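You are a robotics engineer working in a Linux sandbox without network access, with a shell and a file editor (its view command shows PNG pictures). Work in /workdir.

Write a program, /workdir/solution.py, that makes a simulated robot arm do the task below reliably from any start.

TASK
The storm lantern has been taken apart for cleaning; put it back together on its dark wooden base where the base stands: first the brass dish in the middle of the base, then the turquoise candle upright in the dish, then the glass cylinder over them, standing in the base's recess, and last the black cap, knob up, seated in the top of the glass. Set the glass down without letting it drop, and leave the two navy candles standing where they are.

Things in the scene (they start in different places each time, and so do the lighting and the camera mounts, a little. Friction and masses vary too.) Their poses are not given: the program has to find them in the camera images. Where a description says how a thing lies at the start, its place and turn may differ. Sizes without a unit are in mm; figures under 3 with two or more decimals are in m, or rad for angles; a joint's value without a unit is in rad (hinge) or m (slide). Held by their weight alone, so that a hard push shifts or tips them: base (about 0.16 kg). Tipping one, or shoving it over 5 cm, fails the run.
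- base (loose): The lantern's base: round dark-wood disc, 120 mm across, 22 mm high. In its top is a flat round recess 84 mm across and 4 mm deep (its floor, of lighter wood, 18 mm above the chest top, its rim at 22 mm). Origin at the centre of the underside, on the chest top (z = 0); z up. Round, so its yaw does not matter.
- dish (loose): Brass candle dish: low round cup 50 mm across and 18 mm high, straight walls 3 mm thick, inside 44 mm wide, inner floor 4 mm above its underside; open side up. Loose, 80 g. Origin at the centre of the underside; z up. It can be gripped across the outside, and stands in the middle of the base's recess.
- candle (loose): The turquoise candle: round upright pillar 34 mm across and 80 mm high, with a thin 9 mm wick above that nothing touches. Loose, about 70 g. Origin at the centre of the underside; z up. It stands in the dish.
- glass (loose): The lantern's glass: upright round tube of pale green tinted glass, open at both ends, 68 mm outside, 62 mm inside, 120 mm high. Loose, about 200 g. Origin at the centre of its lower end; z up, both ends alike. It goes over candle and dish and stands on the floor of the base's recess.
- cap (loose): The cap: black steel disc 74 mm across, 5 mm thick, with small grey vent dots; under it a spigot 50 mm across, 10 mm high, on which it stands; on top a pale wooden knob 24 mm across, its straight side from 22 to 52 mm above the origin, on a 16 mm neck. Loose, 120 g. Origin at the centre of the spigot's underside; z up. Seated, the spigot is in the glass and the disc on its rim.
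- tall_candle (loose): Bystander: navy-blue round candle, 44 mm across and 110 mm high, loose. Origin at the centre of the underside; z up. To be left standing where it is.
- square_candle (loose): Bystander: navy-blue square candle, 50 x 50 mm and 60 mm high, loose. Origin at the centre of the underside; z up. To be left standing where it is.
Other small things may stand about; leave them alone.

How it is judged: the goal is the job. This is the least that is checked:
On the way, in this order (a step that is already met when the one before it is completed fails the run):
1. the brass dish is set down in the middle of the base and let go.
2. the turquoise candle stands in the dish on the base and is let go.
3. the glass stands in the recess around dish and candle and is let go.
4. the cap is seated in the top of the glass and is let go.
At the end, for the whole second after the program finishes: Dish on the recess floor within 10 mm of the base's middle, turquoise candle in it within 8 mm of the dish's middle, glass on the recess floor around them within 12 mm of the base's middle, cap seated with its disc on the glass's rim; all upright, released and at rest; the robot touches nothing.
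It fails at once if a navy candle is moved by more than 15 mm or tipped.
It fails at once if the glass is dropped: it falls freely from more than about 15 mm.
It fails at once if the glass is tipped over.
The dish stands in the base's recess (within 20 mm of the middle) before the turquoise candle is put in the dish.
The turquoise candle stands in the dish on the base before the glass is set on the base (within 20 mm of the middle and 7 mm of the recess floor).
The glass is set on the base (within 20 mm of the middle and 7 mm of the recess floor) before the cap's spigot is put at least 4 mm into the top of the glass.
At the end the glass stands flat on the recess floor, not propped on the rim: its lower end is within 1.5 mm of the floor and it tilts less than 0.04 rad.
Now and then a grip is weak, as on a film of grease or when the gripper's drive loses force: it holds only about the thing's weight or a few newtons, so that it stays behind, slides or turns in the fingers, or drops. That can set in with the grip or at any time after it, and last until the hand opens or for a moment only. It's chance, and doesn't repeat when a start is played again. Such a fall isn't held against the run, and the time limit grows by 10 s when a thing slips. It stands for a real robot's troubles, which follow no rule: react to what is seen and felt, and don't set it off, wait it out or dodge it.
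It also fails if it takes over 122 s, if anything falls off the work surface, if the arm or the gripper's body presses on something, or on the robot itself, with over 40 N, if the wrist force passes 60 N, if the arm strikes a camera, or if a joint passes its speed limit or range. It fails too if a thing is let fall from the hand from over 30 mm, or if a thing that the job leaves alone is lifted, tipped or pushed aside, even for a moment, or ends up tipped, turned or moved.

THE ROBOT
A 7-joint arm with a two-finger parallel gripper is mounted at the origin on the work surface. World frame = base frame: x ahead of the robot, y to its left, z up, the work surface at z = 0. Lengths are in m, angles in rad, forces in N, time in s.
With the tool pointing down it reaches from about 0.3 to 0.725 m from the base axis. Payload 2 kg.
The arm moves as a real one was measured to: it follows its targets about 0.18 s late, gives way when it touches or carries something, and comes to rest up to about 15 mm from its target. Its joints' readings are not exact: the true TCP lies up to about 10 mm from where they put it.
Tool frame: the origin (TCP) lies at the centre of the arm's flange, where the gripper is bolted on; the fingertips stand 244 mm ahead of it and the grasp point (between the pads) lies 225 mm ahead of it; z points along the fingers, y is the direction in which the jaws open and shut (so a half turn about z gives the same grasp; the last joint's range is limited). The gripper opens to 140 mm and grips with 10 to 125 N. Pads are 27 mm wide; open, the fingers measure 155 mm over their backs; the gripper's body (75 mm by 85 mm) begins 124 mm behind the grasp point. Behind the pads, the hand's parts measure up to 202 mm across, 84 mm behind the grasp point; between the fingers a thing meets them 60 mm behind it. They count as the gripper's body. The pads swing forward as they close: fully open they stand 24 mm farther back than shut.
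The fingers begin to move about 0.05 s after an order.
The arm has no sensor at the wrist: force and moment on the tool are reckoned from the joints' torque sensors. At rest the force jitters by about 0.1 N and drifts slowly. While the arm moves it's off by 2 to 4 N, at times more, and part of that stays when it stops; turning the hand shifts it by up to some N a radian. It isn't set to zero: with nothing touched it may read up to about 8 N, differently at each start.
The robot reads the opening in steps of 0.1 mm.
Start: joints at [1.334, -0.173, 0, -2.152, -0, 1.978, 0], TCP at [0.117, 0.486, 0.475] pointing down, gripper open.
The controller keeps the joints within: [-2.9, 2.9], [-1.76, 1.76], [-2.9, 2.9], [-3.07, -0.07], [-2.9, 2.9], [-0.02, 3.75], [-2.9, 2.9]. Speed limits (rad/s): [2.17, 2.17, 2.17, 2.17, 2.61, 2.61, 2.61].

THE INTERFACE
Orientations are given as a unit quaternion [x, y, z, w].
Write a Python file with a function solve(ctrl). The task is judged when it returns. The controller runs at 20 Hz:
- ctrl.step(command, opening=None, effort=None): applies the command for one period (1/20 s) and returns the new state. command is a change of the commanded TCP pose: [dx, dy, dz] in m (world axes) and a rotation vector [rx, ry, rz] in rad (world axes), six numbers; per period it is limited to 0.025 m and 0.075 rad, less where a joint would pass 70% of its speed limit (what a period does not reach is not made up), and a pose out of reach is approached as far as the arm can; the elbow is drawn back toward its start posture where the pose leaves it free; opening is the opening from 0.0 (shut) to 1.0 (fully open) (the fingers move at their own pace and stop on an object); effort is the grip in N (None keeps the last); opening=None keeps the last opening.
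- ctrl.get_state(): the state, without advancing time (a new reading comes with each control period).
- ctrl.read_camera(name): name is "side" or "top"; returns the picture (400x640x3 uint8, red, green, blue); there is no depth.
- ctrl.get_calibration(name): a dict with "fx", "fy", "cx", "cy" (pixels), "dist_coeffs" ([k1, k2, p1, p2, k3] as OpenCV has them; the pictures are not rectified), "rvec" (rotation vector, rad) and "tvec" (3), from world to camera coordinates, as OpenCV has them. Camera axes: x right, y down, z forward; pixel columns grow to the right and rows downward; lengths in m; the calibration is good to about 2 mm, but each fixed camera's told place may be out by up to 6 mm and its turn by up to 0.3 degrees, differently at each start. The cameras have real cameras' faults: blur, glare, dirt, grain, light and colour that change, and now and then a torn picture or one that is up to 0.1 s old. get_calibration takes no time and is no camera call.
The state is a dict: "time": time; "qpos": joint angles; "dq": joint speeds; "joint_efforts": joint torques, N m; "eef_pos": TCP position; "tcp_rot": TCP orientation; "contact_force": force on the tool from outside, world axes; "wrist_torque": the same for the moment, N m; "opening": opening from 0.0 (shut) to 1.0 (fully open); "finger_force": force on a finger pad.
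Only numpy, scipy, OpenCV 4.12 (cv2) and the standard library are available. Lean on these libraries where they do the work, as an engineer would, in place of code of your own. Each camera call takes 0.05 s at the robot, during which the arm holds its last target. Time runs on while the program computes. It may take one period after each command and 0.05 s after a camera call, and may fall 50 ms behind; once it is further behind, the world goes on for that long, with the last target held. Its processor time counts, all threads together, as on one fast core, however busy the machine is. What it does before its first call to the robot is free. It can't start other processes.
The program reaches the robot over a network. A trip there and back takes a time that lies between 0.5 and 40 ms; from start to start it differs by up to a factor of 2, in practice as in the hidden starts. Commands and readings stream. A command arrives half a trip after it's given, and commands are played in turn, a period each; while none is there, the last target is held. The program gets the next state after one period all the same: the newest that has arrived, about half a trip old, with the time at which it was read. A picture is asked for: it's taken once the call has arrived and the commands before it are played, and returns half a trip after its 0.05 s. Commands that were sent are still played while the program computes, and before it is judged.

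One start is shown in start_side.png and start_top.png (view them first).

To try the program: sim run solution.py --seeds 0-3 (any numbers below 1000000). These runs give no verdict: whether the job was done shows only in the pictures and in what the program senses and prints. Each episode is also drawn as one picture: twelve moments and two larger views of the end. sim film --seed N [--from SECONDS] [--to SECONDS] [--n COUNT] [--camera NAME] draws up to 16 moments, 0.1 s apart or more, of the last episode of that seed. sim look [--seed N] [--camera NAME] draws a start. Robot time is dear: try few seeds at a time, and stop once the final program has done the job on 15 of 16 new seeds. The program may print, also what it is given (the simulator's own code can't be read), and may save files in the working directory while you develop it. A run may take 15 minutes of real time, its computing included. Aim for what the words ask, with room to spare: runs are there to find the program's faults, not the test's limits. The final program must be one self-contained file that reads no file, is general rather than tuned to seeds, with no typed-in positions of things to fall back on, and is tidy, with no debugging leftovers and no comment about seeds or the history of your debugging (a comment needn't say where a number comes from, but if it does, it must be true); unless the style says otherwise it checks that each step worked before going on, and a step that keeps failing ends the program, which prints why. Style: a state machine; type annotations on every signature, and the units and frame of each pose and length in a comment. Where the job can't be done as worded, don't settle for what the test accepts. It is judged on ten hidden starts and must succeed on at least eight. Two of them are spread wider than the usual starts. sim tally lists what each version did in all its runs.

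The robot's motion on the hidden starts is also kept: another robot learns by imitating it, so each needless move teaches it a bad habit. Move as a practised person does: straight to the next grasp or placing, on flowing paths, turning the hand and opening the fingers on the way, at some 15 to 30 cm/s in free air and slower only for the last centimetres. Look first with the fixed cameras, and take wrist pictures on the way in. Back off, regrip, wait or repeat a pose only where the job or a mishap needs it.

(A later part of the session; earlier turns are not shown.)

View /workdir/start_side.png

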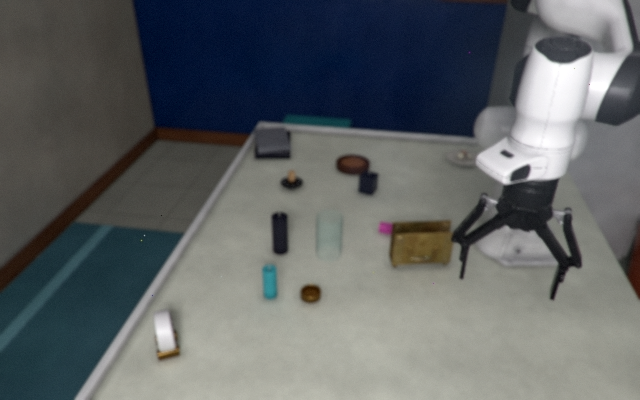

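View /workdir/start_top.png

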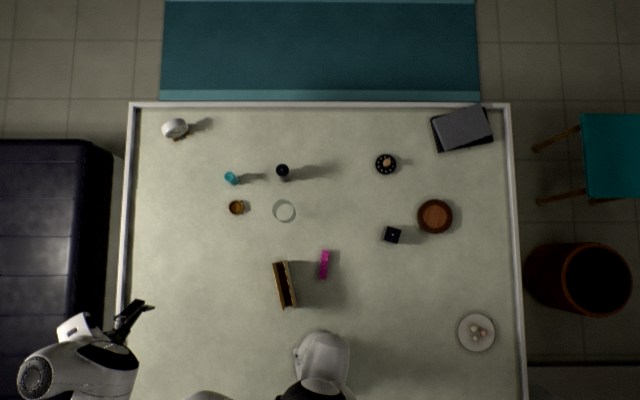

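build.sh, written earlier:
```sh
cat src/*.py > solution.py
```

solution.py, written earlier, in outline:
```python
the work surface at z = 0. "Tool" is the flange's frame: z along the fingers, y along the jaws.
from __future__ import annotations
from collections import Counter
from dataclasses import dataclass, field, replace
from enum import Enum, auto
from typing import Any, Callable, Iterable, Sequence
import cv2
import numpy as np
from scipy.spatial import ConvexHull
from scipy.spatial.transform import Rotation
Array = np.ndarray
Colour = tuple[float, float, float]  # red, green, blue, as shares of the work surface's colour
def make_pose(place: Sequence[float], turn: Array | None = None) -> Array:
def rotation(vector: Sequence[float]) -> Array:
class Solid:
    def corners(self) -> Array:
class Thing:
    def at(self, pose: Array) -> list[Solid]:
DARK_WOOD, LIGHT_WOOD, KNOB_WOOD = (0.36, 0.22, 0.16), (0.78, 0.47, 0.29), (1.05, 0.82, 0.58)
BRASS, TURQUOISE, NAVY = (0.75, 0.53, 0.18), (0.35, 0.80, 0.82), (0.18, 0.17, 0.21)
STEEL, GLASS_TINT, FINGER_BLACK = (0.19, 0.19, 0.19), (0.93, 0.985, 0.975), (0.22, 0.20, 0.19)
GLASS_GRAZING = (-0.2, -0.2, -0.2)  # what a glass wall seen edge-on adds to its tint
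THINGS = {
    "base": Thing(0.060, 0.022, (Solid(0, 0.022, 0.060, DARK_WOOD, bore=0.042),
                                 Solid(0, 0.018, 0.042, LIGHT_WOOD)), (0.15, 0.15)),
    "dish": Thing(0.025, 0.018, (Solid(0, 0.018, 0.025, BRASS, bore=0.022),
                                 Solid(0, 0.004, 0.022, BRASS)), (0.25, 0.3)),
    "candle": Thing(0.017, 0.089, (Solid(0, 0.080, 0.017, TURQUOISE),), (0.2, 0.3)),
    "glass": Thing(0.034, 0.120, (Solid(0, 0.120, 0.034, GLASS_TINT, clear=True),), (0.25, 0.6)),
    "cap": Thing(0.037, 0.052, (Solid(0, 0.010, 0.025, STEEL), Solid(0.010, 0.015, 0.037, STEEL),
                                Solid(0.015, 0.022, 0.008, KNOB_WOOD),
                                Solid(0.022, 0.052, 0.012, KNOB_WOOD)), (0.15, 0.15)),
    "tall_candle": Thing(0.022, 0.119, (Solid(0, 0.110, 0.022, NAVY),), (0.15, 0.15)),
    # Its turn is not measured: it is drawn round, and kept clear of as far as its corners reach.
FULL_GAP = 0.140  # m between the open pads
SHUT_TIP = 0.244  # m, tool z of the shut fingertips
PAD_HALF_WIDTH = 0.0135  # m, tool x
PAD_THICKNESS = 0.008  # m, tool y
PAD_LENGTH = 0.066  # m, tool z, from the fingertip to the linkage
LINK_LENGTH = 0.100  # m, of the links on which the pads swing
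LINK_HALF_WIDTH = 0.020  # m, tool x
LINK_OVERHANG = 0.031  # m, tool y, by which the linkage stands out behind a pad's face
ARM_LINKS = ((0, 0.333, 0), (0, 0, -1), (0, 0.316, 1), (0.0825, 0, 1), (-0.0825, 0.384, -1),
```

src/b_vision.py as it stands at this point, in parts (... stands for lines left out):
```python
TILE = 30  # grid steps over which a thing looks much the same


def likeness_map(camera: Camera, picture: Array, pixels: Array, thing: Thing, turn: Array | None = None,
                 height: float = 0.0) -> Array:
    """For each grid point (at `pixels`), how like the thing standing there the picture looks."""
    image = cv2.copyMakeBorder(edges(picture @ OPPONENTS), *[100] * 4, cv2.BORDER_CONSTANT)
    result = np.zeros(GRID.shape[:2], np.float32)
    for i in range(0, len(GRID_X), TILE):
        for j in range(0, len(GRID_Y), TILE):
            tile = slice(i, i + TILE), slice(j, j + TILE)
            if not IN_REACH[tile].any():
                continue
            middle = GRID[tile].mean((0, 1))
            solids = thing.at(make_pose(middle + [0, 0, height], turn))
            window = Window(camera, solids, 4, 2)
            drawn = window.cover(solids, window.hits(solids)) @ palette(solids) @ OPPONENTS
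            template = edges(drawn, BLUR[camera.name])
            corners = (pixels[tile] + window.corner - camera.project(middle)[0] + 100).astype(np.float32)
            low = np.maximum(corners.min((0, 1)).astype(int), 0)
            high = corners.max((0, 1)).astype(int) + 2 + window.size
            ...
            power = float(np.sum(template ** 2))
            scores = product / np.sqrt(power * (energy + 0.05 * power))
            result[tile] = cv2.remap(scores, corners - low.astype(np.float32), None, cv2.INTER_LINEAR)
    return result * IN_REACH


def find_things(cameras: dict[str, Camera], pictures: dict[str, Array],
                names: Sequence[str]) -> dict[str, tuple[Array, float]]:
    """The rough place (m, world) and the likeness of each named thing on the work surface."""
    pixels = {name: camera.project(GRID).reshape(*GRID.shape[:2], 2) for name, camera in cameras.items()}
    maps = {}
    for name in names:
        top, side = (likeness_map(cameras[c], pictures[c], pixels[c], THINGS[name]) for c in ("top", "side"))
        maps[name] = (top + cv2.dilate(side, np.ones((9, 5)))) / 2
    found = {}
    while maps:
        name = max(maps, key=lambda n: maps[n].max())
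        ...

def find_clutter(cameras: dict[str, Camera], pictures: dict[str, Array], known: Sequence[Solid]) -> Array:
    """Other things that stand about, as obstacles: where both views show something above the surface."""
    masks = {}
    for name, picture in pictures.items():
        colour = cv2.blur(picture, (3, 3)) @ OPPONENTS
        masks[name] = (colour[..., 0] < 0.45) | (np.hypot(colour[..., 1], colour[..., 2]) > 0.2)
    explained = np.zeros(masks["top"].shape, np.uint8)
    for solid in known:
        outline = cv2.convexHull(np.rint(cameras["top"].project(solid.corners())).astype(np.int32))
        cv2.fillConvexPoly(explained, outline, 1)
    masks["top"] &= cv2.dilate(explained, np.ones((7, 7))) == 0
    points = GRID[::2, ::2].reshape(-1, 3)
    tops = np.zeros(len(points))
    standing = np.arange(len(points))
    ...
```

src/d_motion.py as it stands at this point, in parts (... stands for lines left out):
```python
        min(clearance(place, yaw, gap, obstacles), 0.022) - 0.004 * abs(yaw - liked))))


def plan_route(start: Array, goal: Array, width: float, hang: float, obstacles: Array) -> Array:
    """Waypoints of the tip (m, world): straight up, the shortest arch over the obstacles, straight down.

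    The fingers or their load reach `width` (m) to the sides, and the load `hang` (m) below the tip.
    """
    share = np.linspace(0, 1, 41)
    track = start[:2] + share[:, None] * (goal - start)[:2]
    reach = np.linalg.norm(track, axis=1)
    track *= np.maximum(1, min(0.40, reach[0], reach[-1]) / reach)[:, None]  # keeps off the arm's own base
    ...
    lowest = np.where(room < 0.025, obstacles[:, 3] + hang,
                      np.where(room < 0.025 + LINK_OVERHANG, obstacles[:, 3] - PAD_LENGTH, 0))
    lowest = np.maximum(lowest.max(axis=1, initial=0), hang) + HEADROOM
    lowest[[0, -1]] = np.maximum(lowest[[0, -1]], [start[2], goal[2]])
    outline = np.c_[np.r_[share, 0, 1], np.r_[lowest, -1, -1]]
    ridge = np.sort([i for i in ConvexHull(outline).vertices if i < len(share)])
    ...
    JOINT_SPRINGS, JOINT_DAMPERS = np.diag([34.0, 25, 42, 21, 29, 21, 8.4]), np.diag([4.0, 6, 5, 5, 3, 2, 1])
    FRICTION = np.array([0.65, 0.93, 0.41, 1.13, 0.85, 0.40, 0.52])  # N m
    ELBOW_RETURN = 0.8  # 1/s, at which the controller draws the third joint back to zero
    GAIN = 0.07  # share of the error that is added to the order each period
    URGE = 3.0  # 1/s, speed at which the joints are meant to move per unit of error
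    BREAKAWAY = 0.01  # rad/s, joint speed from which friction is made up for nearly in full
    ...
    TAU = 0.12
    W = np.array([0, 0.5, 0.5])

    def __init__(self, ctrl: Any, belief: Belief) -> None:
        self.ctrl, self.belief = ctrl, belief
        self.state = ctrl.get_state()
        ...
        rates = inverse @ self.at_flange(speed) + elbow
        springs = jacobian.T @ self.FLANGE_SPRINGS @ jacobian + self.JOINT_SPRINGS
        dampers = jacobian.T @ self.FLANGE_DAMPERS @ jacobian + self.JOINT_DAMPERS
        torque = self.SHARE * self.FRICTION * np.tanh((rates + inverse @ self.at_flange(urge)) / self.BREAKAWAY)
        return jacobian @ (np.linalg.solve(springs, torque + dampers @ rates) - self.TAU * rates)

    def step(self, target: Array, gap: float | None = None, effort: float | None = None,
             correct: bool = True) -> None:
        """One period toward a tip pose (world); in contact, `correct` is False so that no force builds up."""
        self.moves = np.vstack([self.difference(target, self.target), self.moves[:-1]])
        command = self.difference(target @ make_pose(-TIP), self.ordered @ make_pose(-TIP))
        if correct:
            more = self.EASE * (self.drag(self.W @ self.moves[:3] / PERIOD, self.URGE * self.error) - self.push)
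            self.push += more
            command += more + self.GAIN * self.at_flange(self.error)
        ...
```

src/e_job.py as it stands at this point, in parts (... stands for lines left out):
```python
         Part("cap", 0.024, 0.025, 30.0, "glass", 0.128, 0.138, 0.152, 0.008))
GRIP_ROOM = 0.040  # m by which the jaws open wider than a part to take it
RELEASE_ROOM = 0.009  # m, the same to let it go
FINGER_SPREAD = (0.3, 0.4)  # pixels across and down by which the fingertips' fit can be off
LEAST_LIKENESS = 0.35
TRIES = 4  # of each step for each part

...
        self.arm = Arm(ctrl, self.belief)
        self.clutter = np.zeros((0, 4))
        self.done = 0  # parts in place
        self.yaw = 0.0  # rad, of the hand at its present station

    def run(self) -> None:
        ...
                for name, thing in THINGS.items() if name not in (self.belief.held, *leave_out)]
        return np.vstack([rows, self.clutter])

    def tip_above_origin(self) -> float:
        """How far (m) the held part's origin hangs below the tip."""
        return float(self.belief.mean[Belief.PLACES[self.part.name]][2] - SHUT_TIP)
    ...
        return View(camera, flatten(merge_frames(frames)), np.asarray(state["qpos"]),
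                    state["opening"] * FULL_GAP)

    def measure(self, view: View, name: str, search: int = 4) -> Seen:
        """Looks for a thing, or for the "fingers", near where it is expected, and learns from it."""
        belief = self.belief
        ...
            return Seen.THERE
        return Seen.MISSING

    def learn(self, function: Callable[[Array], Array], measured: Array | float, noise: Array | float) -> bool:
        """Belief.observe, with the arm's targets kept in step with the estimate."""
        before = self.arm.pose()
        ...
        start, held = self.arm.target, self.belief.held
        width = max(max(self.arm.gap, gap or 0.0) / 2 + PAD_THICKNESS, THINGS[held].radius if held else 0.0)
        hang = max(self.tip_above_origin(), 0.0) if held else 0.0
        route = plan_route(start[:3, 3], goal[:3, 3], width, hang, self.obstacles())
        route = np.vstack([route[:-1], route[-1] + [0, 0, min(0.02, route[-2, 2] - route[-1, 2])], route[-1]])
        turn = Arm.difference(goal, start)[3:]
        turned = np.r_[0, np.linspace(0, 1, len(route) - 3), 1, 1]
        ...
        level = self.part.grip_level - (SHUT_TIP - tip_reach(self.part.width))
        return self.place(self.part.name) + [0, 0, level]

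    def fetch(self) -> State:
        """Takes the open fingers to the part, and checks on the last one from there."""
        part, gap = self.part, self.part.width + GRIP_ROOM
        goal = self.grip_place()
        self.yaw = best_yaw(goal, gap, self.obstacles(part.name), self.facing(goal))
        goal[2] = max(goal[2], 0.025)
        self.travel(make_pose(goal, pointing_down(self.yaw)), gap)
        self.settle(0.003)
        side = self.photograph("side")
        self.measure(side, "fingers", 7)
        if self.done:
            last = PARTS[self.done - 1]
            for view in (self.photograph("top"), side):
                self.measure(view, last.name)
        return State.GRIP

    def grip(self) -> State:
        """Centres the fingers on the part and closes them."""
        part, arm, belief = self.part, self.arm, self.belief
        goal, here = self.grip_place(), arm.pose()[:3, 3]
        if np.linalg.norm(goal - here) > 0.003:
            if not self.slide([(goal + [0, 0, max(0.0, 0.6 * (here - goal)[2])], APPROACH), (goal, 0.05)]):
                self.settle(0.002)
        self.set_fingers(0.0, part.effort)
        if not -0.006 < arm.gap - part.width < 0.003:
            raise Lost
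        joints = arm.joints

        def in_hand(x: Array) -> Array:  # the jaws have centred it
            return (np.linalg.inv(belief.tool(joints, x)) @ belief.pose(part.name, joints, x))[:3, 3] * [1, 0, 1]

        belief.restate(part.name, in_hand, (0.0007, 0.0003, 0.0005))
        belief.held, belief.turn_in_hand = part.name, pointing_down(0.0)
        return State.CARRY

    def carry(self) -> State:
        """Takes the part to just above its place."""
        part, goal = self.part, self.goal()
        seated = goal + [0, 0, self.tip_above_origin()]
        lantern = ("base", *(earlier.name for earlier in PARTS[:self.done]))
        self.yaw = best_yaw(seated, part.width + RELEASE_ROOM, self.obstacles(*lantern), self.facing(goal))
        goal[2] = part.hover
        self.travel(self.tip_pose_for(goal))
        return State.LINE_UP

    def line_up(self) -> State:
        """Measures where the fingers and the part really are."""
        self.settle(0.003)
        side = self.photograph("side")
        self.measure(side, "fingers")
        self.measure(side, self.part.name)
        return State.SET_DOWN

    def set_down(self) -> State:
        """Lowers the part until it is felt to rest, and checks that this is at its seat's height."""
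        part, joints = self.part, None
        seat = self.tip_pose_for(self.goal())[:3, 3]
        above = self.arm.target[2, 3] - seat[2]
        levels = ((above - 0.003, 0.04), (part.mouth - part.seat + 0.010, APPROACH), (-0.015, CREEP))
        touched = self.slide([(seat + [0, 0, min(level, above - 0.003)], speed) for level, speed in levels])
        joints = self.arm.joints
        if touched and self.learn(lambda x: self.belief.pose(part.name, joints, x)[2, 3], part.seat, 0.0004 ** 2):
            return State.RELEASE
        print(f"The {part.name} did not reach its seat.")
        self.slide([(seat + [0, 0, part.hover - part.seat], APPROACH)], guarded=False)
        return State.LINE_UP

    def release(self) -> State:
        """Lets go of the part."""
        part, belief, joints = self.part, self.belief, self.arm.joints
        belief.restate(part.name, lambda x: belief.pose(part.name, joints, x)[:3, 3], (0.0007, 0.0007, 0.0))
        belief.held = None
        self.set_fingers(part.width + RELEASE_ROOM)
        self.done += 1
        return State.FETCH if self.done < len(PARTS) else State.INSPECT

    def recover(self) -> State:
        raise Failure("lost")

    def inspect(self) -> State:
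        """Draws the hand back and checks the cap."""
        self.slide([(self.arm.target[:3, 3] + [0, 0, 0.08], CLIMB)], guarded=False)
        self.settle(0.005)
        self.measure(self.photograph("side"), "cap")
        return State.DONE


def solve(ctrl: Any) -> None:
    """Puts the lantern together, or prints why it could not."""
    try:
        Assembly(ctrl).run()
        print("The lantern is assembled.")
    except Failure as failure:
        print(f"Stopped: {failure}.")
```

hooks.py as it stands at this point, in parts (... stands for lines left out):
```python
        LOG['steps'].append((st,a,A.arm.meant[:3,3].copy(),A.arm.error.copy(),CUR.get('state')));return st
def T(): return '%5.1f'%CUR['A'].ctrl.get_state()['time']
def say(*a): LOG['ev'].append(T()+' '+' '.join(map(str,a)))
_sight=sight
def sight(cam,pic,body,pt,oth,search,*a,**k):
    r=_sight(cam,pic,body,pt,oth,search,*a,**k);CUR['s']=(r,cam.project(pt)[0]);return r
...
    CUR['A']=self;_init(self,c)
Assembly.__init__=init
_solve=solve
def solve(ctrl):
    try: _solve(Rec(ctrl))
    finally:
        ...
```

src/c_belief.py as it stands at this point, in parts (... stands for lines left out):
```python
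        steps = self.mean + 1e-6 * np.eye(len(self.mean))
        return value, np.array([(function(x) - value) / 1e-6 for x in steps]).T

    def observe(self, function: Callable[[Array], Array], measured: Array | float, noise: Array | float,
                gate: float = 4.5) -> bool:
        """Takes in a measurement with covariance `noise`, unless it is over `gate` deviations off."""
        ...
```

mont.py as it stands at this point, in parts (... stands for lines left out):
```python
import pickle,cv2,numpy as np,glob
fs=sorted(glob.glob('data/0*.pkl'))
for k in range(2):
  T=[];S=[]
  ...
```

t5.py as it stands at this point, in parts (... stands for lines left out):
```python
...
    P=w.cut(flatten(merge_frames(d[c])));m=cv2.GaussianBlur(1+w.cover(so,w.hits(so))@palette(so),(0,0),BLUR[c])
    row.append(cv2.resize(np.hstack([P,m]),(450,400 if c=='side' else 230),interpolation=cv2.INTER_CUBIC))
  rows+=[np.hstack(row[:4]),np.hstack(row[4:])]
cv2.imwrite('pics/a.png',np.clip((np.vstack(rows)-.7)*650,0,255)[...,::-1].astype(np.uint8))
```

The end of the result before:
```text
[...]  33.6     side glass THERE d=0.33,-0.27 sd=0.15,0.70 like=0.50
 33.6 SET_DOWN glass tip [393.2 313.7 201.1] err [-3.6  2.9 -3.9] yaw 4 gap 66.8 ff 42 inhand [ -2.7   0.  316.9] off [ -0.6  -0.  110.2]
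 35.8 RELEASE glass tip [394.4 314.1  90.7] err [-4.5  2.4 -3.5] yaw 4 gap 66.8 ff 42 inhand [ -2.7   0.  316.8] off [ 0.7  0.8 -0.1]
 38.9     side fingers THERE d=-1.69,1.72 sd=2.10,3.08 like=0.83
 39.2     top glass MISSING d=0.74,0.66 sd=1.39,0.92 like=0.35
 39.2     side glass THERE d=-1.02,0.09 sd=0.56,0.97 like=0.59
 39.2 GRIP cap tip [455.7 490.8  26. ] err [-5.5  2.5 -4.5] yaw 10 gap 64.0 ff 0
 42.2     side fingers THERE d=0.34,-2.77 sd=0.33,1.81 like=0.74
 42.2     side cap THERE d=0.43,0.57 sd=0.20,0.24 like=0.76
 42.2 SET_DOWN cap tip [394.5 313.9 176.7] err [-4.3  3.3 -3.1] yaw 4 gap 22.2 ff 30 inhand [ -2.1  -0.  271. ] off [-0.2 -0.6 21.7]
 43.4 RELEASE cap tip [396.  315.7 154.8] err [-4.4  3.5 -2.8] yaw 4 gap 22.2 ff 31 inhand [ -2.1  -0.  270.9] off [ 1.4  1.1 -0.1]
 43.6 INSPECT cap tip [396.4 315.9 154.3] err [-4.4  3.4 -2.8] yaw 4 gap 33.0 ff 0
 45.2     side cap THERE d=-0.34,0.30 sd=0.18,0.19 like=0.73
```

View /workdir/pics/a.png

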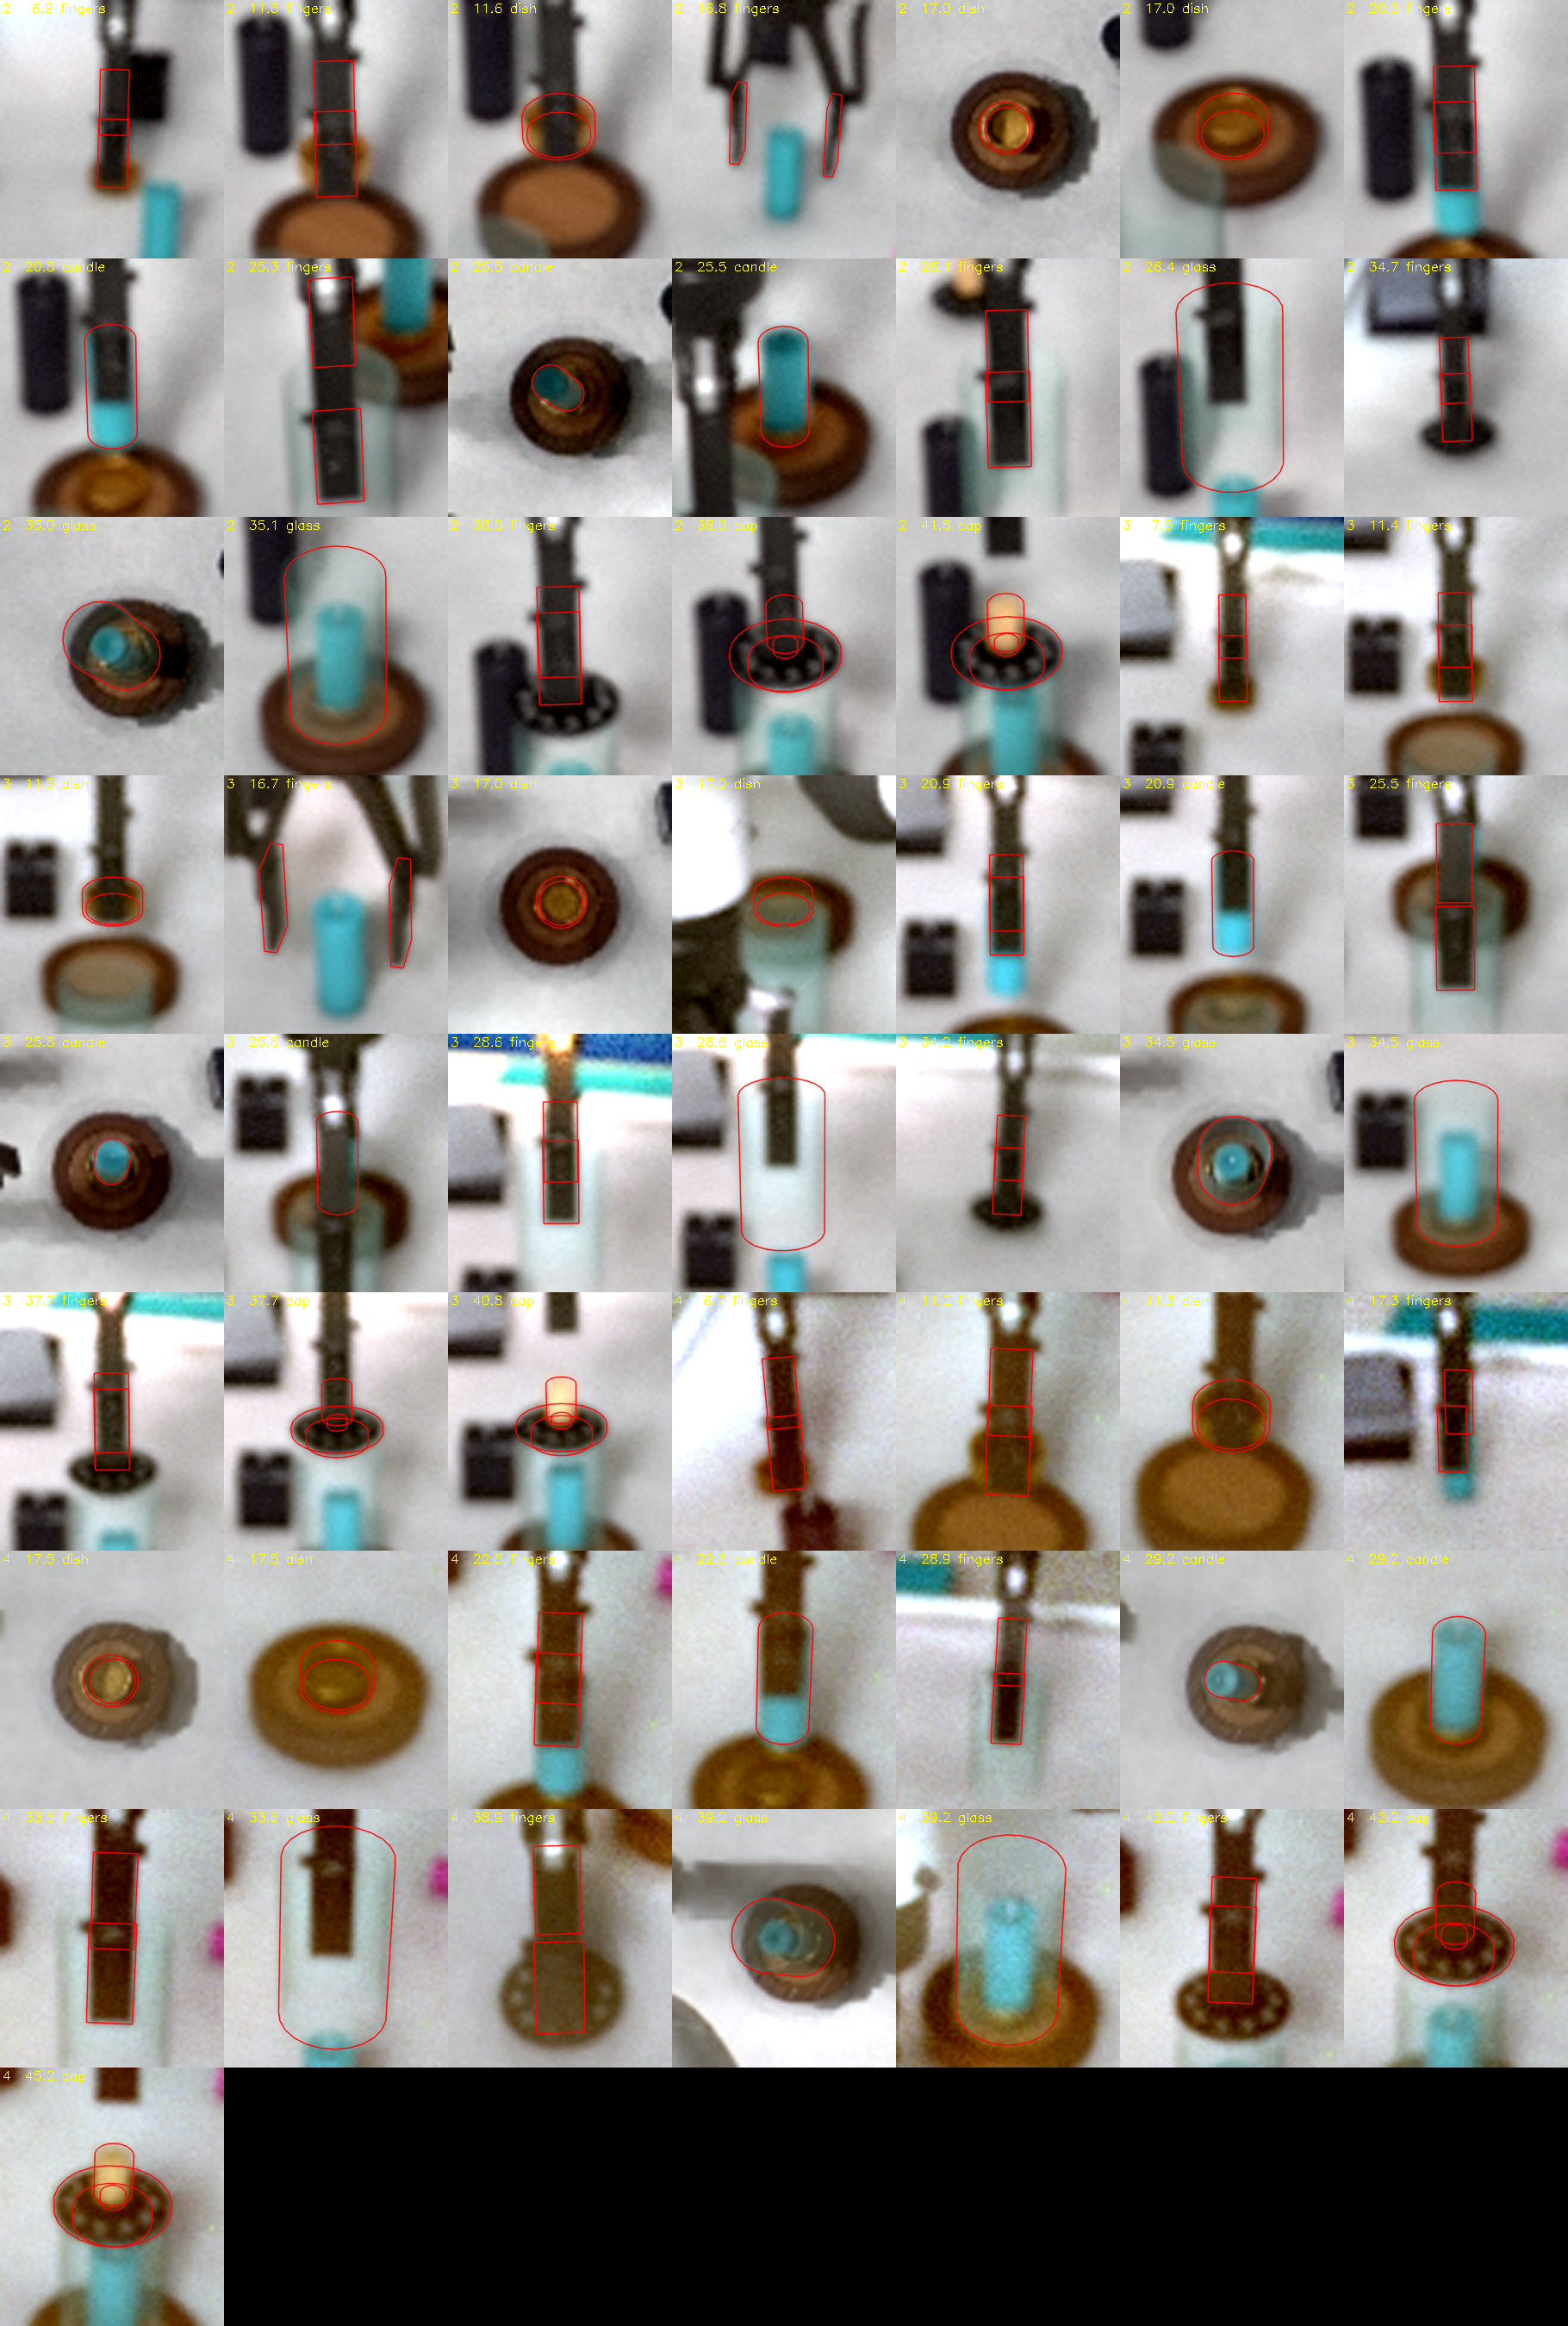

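```bash
cd /workdir; python3 - <<'E'
p='src/b_vision.py';s=open(p).read()
a=s.index("    masks = {}\n");b=s.index("    points = GRID[::2")
s=s[:a]+'''    masks = {}
    for name, picture in pictures.items():
        explained = np.zeros(picture.shape[:2], np.uint8)
        for solid in known:
            outline = cv2.convexHull(np.rint(cameras[name].project(solid.corners())).astype(np.int32))
            cv2.fillConvexPoly(explained, outline, 1)
        colour = cv2.blur(picture, (3, 3)) @ OPPONENTS
        striking = (colour[..., 0] < 0.25) | (np.hypot(colour[..., 1], colour[..., 2]) > 0.2)
        masks[name] = striking & (cv2.dilate(explained, np.ones((7, 7))) == 0)
'''+s[b:]
s=s.replace('''def likeness_map(camera: Camera, picture: Array, pixels: Array, thing: Thing, turn: Array | None = None,
                 height: float = 0.0) -> Array:
    """For each grid point (at `pixels`), how like the thing standing there the picture looks."""
    image = cv2.copyMakeBorder(edges(picture @ OPPONENTS), *[100] * 4, cv2.BORDER_CONSTANT)
''','''def likeness_map(camera: Camera, image: Array, pixels: Array, thing: Thing, allowed: Array) -> Array:
    """For each allowed grid point (seen at `pixels`), how like the thing standing there the edges look."""
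''').replace("IN_REACH[tile].any()","allowed[tile].any()").replace("make_pose(middle + [0, 0, height], turn)","make_pose(middle)").replace("camera.project(middle)[0] + 100)","camera.project(middle)[0])").replace("return result * IN_REACH","return result * allowed")
s=s.replace('''def find_things(cameras: dict[str, Camera], pictures: dict[str, Array],
                names: Sequence[str]) ->''','''def find_things(cameras: dict[str, Camera], pictures: dict[str, Array], names: Sequence[str],
                allowed: Array = IN_REACH) ->''')
s=s.replace('''    maps = {}
    for name in names:
        top, side = (likeness_map(cameras[c], pictures[c], pixels[c], THINGS[name]) for c in ("top", "side"))
''','''    images = {name: np.pad(edges(picture @ OPPONENTS), ((BORDER,) * 2, (BORDER,) * 2, (0, 0)))
              for name, picture in pictures.items()}
    maps = {}
    for name in names:
        top, side = (likeness_map(cameras[view], images[view], pixels[view] + BORDER, THINGS[name], allowed)
                     for view in ("top", "side"))
''').replace("TILE = 30 ","BORDER = 100  # pixels added around a picture, for things that reach over its edge\nTILE = 30 ")
open(p,'w').write(s)

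p='src/d_motion.py';s=open(p).read()
a=s.index("    GAIN = 0.07");b=s.index("    def __init__(self, ctrl")
s=s[:a]+'''    DAMPER_LAG = 0.12  # s, the part of the lag that is due to the dampers
    GAIN = 0.07  # share of the error that is added to the order each period
    URGE = 3.0  # 1/s, speed at which the tip is meant to make up its error, per unit of error
    BREAKAWAY = 0.01  # rad/s, joint speed from which friction is made up for nearly in full

'''+s[b:]
s=s.replace("self.SHARE * ","").replace("self.TAU","self.DAMPER_LAG").replace("self.EASE * (self.drag(self.W @ self.moves[:3] / PERIOD, self.URGE * self.error) - self.push)","(self.drag(self.moves[1:3].mean(axis=0) / PERIOD, self.URGE * self.error) - self.push) / 2")
s=s.replace('''        self.moves = np.vstack([self.difference(target, self.target), self.moves[:-1]])
''','''        now = self.ctrl.get_state()
        idle = round((now["time"] - self.state["time"]) / PERIOD)  # periods spent on pictures
        self.moves = np.vstack([self.difference(target, self.target), np.zeros((idle, 6)), self.moves])
        self.moves = self.moves[:len(self.LAG)]
        if idle:
            self.state = now
            self.error = self.difference(self.moved(target, -self.LAG @ self.moves), self.pose())
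''')
s=s.replace("def plan_route(start: Array, goal: Array, width: float, hang: float, obstacles: Array)","def plan_route(start: Array, goal: Array, width: float, hang: float, rise: float, obstacles: Array)")
s=s.replace('''below the tip.
    """
    share''','''below the tip.
    The first leg goes up by `rise` (m) at least.
    """
    share''').replace("[start[2], goal[2]])","[start[2] + rise, goal[2]])")
open(p,'w').write(s)

p='src/e_job.py';s=open(p).read()
a=s.index("    def measure(self");b=s.index("    def learn(self")
s=s[:a]+'''    def anchor(self, view: View, name: str, x: Array) -> Array:
        """The point (m, world) of a thing, or of the "fingers", that is sighted, by the state `x`."""
        if name == "fingers":
            return (self.belief.tool(view.joints, x) @ [0, 0, tip_reach(view.gap) - 0.015, 1])[:3]
        return (self.belief.pose(name, view.joints, x) @ [0, 0, THINGS[name].height / 3, 1])[:3]

    def look_for(self, view: View, name: str, search: int) -> Sighting | None:
        """Sights a thing, or the "fingers", within `search` pixels of where it is expected."""
        belief = self.belief
        bodies = {other: thing.at(belief.pose(other, view.joints)) for other, thing in THINGS.items()}
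        bodies["fingers"] = finger_solids(belief.tool(view.joints), view.gap)
        body = bodies.pop(name)
        others = [solid for solids in bodies.values() for solid in solids] + arm_solids(view.joints)
        return sight(belief.camera(view.camera), view.picture, body, self.anchor(view, name, belief.mean),
                     others, search)

    def take_in(self, view: View, name: str, seen: Sighting | None) -> Seen:
        """Learns from a sighting, if it is a good one that fits what is known."""
        if seen is None:
            return Seen.HIDDEN
        if name == "fingers":
            # Their ends are hard to make out when seen edge-on, or before the black cap.
            edge_on = np.sin(self.yaw - self.facing(self.arm.target[:3, 3])) ** 4
            spread = 0.3, 4.0 if self.part.name == "cap" else 0.4 + 4.0 * edge_on
        else:
            spread = THINGS[name].spread
        fits = seen.likeness > LEAST_LIKENESS and self.learn(
            lambda x: self.belief.camera(view.camera, x).project(self.anchor(view, name, x))[0],
            seen.pixel, seen.covariance + np.diag(spread) ** 2)
        return Seen.THERE if fits else Seen.MISSING

    def measure(self, view: View, name: str, search: int = 4) -> Seen:
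        """Looks for a thing, or for the "fingers", and learns from what is seen."""
        return self.take_in(view, name, self.look_for(view, name, search))

    def confirm(self, views: Sequence[View], part: Part) -> bool:
        """Whether a part that was let go is in its place, as far as the views can tell."""
        results = [self.measure(view, part.name) for view in views]
        off = np.linalg.norm((self.place(part.name) - self.place(part.support))[:2])
        return off < part.play and (Seen.THERE in results or Seen.MISSING not in results)

    def relocate(self, views: Sequence[View], place: Array, spread: Sequence[float]) -> bool:
        """Whether the views show the part upright near `place` (m, world), give or take `spread` (m)."""
        name = self.part.name
        self.belief.restate(name, lambda _: place, spread)
        likeness = []
        for view in views:
            seen = self.look_for(view, name, 3 + round(max(spread) / 0.002))
            if self.take_in(view, name, seen) is Seen.MISSING:
                return False
            likeness += [seen.likeness] if seen else []
        return max(likeness, default=0.0) > 0.45

'''+s[b:]
s=s.replace("FINGER_SPREAD = (0.3, 0.4)  # pixels across and down by which the fingertips' fit can be off\nLEAST_LIKENESS = 0.35","LEAST_LIKENESS = 0.3  # of a sighting that is believed")
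s=s.replace('''        route = plan_route(start[:3, 3], goal[:3, 3], width, hang, self.obstacles())
''','''        # A part that stays behind must have left the fingers before they move sideways.
        rise = THINGS[held].height - self.part.grip_level + 0.02 if held else 0.0
        route = plan_route(start[:3, 3], goal[:3, 3], width, hang, rise, self.obstacles())
''')
a=s.index("    def fetch(self");b=s.index("def solve(")
s=s[:a]+'''    def fetch(self) -> State:
        """Takes the open fingers to the part, and checks on the last one from there."""
        part, gap = self.part, self.part.width + GRIP_ROOM
        goal = self.grip_place()
        around = self.obstacles(part.name, *(self.lantern() if self.place(part.name)[2] > 0.01 else ()))
        self.yaw = best_yaw(goal, gap, around, self.facing(goal))
        goal[2] = max(goal[2], FIRST_LOOK)
        touched = self.travel(make_pose(goal, pointing_down(self.yaw)), gap)
        if touched:
            print(f"The fingers met something on the way to the {part.name}.")
            return State.RECOVER
        top = self.photograph("top") if self.done else None
        self.settle(0.003)
        side = self.photograph("side")
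        self.measure(side, "fingers", 7)
        if top and not self.confirm([top, side], PARTS[self.done - 1]):
            self.done -= 1
            print(f"The {self.part.name} is not in its place.")
            return State.RECOVER
        return State.GRIP

    def grip(self) -> State:
        """Centres the fingers on the part and closes them."""
        part, arm, belief = self.part, self.arm, self.belief
        goal, here = self.grip_place(), arm.pose()[:3, 3]
        if np.linalg.norm(goal - here) > 0.004:
            if not self.slide([(goal + [0, 0, max(0.0, 0.6 * (here - goal)[2])], APPROACH), (goal, 0.05)]):
                self.settle(0.002)
        self.set_fingers(0.0, part.effort)
        if not -0.006 < arm.gap - part.width < 0.003:
            print(f"The fingers did not close on the {part.name}.")
            return State.RECOVER
        if arm.state["finger_force"] < WEAK_GRIP:
            print(f"The grip on the {part.name} is too weak to lift it.")
            self.set_fingers(part.width + RELEASE_ROOM)
            return State.GRIP
        joints, self.taken_from = arm.joints, self.place(part.name)

        def in_hand(x: Array) -> Array:  # the jaws have centred it
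            return (np.linalg.inv(belief.tool(joints, x)) @ belief.pose(part.name, joints, x))[:3, 3] * [1, 0, 1]

        belief.restate(part.name, in_hand, (0.0007, 0.0003, 0.0005))
        belief.held, belief.turn_in_hand = part.name, pointing_down(0.0)
        return State.CARRY

    def carry(self) -> State:
        """Takes the part to above its place."""
        part, goal = self.part, self.goal()
        seated = goal + [0, 0, self.tip_above_origin()]
        self.yaw = best_yaw(seated, part.width + RELEASE_ROOM, self.obstacles(*self.lantern()), self.facing(goal))
        goal[2] = part.hover
        self.travel(self.tip_pose_for(goal))
        return State.LINE_UP

    def line_up(self) -> State:
        """Measures where the fingers and the part really are, and whether it has slid in them."""
        name = self.part.name
        self.settle(0.004)
        side = self.photograph("side")
        self.measure(side, "fingers")
        near, far = self.look_for(side, name, 3), self.look_for(side, name, 14)
        if near and far and far.likeness > max(near.likeness + 0.03, 0.45):
            near = far
        if self.take_in(side, name, near) is Seen.MISSING and near.likeness > 0.45:
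            print(f"The {name} has slid in the fingers.")
            self.belief.loosen(Belief.PLACES[name], (0.004, 0.0, 0.02))
            self.take_in(side, name, near)
        return State.SET_DOWN

    def set_down(self) -> State:
        """Lowers the part until it is felt to rest, and checks that it has got down to its seat."""
        part, belief = self.part, self.belief
        seat = self.tip_pose_for(self.goal())[:3, 3]
        above = self.arm.target[2, 3] - seat[2]
        levels = ((above - 0.003, 0.04), (part.mouth - part.seat + 0.010, APPROACH), (-0.015, CREEP))
        self.slide([(seat + [0, 0, min(level, above - 0.003)], speed) for level, speed in levels])
        joints = self.arm.joints

        def height(x: Array) -> Array:
            return belief.pose(part.name, joints, x)[2, 3]

        doubt = np.clip(3 * belief.deviation(height), 0.003, 0.009)
        excess = height(belief.mean) - part.seat
        if excess > doubt:
            print(f"The {part.name} stopped {excess * 1000:.0f} mm above its seat.")
            belief.loosen(Belief.PLACES[part.name], (0.003, 0.001, 0.006))
            belief.loosen(Belief.PLACES[part.support], (0.002, 0.002, 0.0))
            self.slide([(self.arm.target[:3, 3] + [0, 0, max(part.hover - part.seat - excess, 0.01)], APPROACH)],
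                       guarded=False)
            return State.LINE_UP
        if excess < -doubt:  # it rests on its seat, and the fingers have slid down it
            belief.loosen(Belief.PLACES[part.name], (0.0, 0.0, 0.02))
        self.learn(height, part.seat, 0.0004 ** 2)
        return State.RELEASE

    def release(self) -> State:
        """Lets go of the part."""
        part, belief, joints = self.part, self.belief, self.arm.joints
        belief.restate(part.name, lambda x: belief.pose(part.name, joints, x)[:3, 3], (0.001, 0.001, 0.0))
        belief.held = None
        self.set_fingers(part.width + RELEASE_ROOM)
        if self.arm.gap < part.width + RELEASE_ROOM / 2:
            raise Failure(f"the fingers do not let go of the {part.name}")
        self.taken_from = self.place(part.name)
        self.done += 1
        return State.FETCH if self.done < len(PARTS) else State.INSPECT

    def inspect(self) -> State:
        """Draws the hand back and checks the cap."""
        self.slide([(self.arm.target[:3, 3] + [0, 0, 0.08], CLIMB)], guarded=False)
        self.settle(0.006)
        if self.confirm([self.photograph("side")], self.part):
            return State.DONE
        self.done -= 1
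        print("The cap is not in its place.")
        return State.RECOVER

    def recover(self) -> State:
        raise Failure("lost")


'''+s[b:]
s=s.replace('''    def tip_above_origin''','''    def lantern(self) -> list[str]:
        """The base and the parts that are in place on it."""
        return ["base", *(part.name for part in PARTS[:self.done])]

    def tip_above_origin''')
s=s.replace("TRIES = 4","FIRST_LOOK = 0.025  # m, the tip stays this high until it has been seen at a part\nWEAK_GRIP = 4.0  # N on a pad\nTRIES = 4")
s=s.replace('''    def recover(self) -> State:
        raise Failure("lost")
''','''    def recover(self) -> State:
        """Finds the part again after a mishap."""
        part, belief, arm = self.part, self.belief, self.arm
        last_seen = self.place(part.name)
        belief.held = None
        self.set_fingers(max(arm.gap, part.width + RELEASE_ROOM) if arm.gap > part.width / 2 else arm.gap)
        if np.linalg.norm((arm.pose()[:3, 3] - self.taken_from)[:2]) < 0.03 and self.taken_from[2] < 0.01:
            self.settle(0.005)  # it may simply have stayed behind
            if self.relocate([self.photograph("side")], self.taken_from, (0.004, 0.004, 0.0)):
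                return State.FETCH

        belief.restate(part.name, lambda _: last_seen, (0.0, 0.0, 0.0))
        bearing = np.arctan2(last_seen[1], last_seen[0]) - 0.75  # out of both cameras' way
        aside = np.array([0.45 * np.cos(bearing), 0.45 * np.sin(bearing), 0.22])
        self.travel(make_pose(aside, arm.target[:3, :3]), part.width + GRIP_ROOM)
        self.settle(0.01)
        views = [self.photograph(camera) for camera in ("top", "side")]

        goal = self.goal()
        if np.linalg.norm((last_seen - goal)[:2]) < 0.08:
            if self.relocate(views, goal, (0.015, 0.015, 0.005)):
                off = self.place(part.name) - goal
                if np.linalg.norm(off[:2]) > part.play - 0.002 or off[2] > (part.mouth - part.seat) / 2:
                    return State.FETCH
                self.learn(lambda x: x[Belief.PLACES[part.name]][2], part.seat, 0.0004 ** 2)
                self.done += 1
                return State.FETCH if self.done < len(PARTS) else State.DONE
        others = self.obstacles(part.name)
        room = np.linalg.norm(GRID[..., None, :2] - others[:, :2], axis=3) - others[:, 2]
        allowed = IN_REACH & (room.min(axis=2) > 0.005) & (np.linalg.norm((GRID - last_seen)[..., :2], axis=2) < 0.3)
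        place, _ = find_things({view.camera: belief.camera(view.camera) for view in views},
                               {view.camera: view.picture for view in views}, [part.name], allowed)[part.name]
        if self.relocate(views, place, (0.006, 0.006, 0.0)):
            return State.FETCH
        raise Failure(f"the {part.name} is nowhere to be seen standing upright")
''')
s=s.replace("        self.yaw = 0.0  # rad","        self.taken_from = np.zeros(3)  # m, world: where the part last stood\n        self.yaw = 0.0  # rad")
open(p,'w').write(s)
p='src/c_belief.py';s=open(p).read()
s=s.replace('''    def observe(''','''    def deviation(self, function: Callable[[Array], Array]) -> float:
        """The standard deviation of a number that depends on the state."""
        jacobian = self.linearise(function)[1][0]
        return float(np.sqrt(jacobian @ self.covariance @ jacobian))

    def observe(''')
open(p,'w').write(s)

p='hooks.py';s=open(p).read()
a=s.index("_sight=sight");b=s.index("def wrap")
s=s[:a]+'''_m=Assembly.take_in
def m(self,view,name,s):
    mean=self.belief.mean.copy();p=self.belief.camera(view.camera).project(self.anchor(view,name,mean))[0]
    r=_m(self,view,name,s)
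    LOG['views'].append((T(),view.camera,name,view.joints,view.gap,mean,self.belief.mean.copy(),self.belief.held,self.belief.turn_in_hand.copy(),id(view.picture)));LOG.setdefault('pics',{})[id(view.picture)]=view.picture
    if CUR['state']!='survey' or r!=Seen.THERE: say('   ',view.camera,name,r.name,*([] if s is None else ['d=%.2f,%.2f'%tuple(s.pixel-p),'sd=%.2f,%.2f'%tuple(np.sqrt(np.diag(s.covariance))),'like=%.2f'%s.likeness]))
    return r
Assembly.take_in=m
'''+s[b:]
s=s.replace("        f='logs/r","        w=[(round(s[0]['time'],1),round(s[0]['finger_force'],1)) for s in LOG['steps'] if s[4] in('carry','line_up','set_down') and s[0]['finger_force']<20]\n        if w: print('weak',w[0],w[-1],len(w),'min',min(x[1] for x in w))\n        f='logs/r")
open(p,'w').write(s)
E
sh build.sh; cat > t7.py <<'E'
import pickle,glob
from solution import *
fs=sorted(glob.glob('data/0*.pkl'));M=pickle.load(open('means.pkl','rb'));T=[]
for f,m in zip(fs,M):
    d=pickle.load(open(f,'rb'));b=Belief({n:Camera.from_calibration(n,d[n+'_cal']) for n in('side','top')});b.mean=m;q=d['st']['qpos']
    pics={n:flatten(merge_frames(d[n])) for n in('side','top')}
    C=find_clutter({n:b.camera(n) for n in pics},pics,[s for n in THINGS for s in THINGS[n].at(b.pose(n,q))])
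    im=np.clip(pics['top']*170,0,255).astype(np.uint8)
    for r in C: cv2.circle(im,tuple(b.camera('top').project(np.r_[r[:2],0])[0].astype(int).tolist()),1,(255,int(255-r[3]*1270),0),-1)
    T.append(im[100:320,140:520])
cv2.imwrite('pics/a.png',np.vstack([np.hstack(T[i*4:i*4+4]) for i in range(6)])[...,::-1])
E
python3 t7.py
```

View /workdir/pics/a.png

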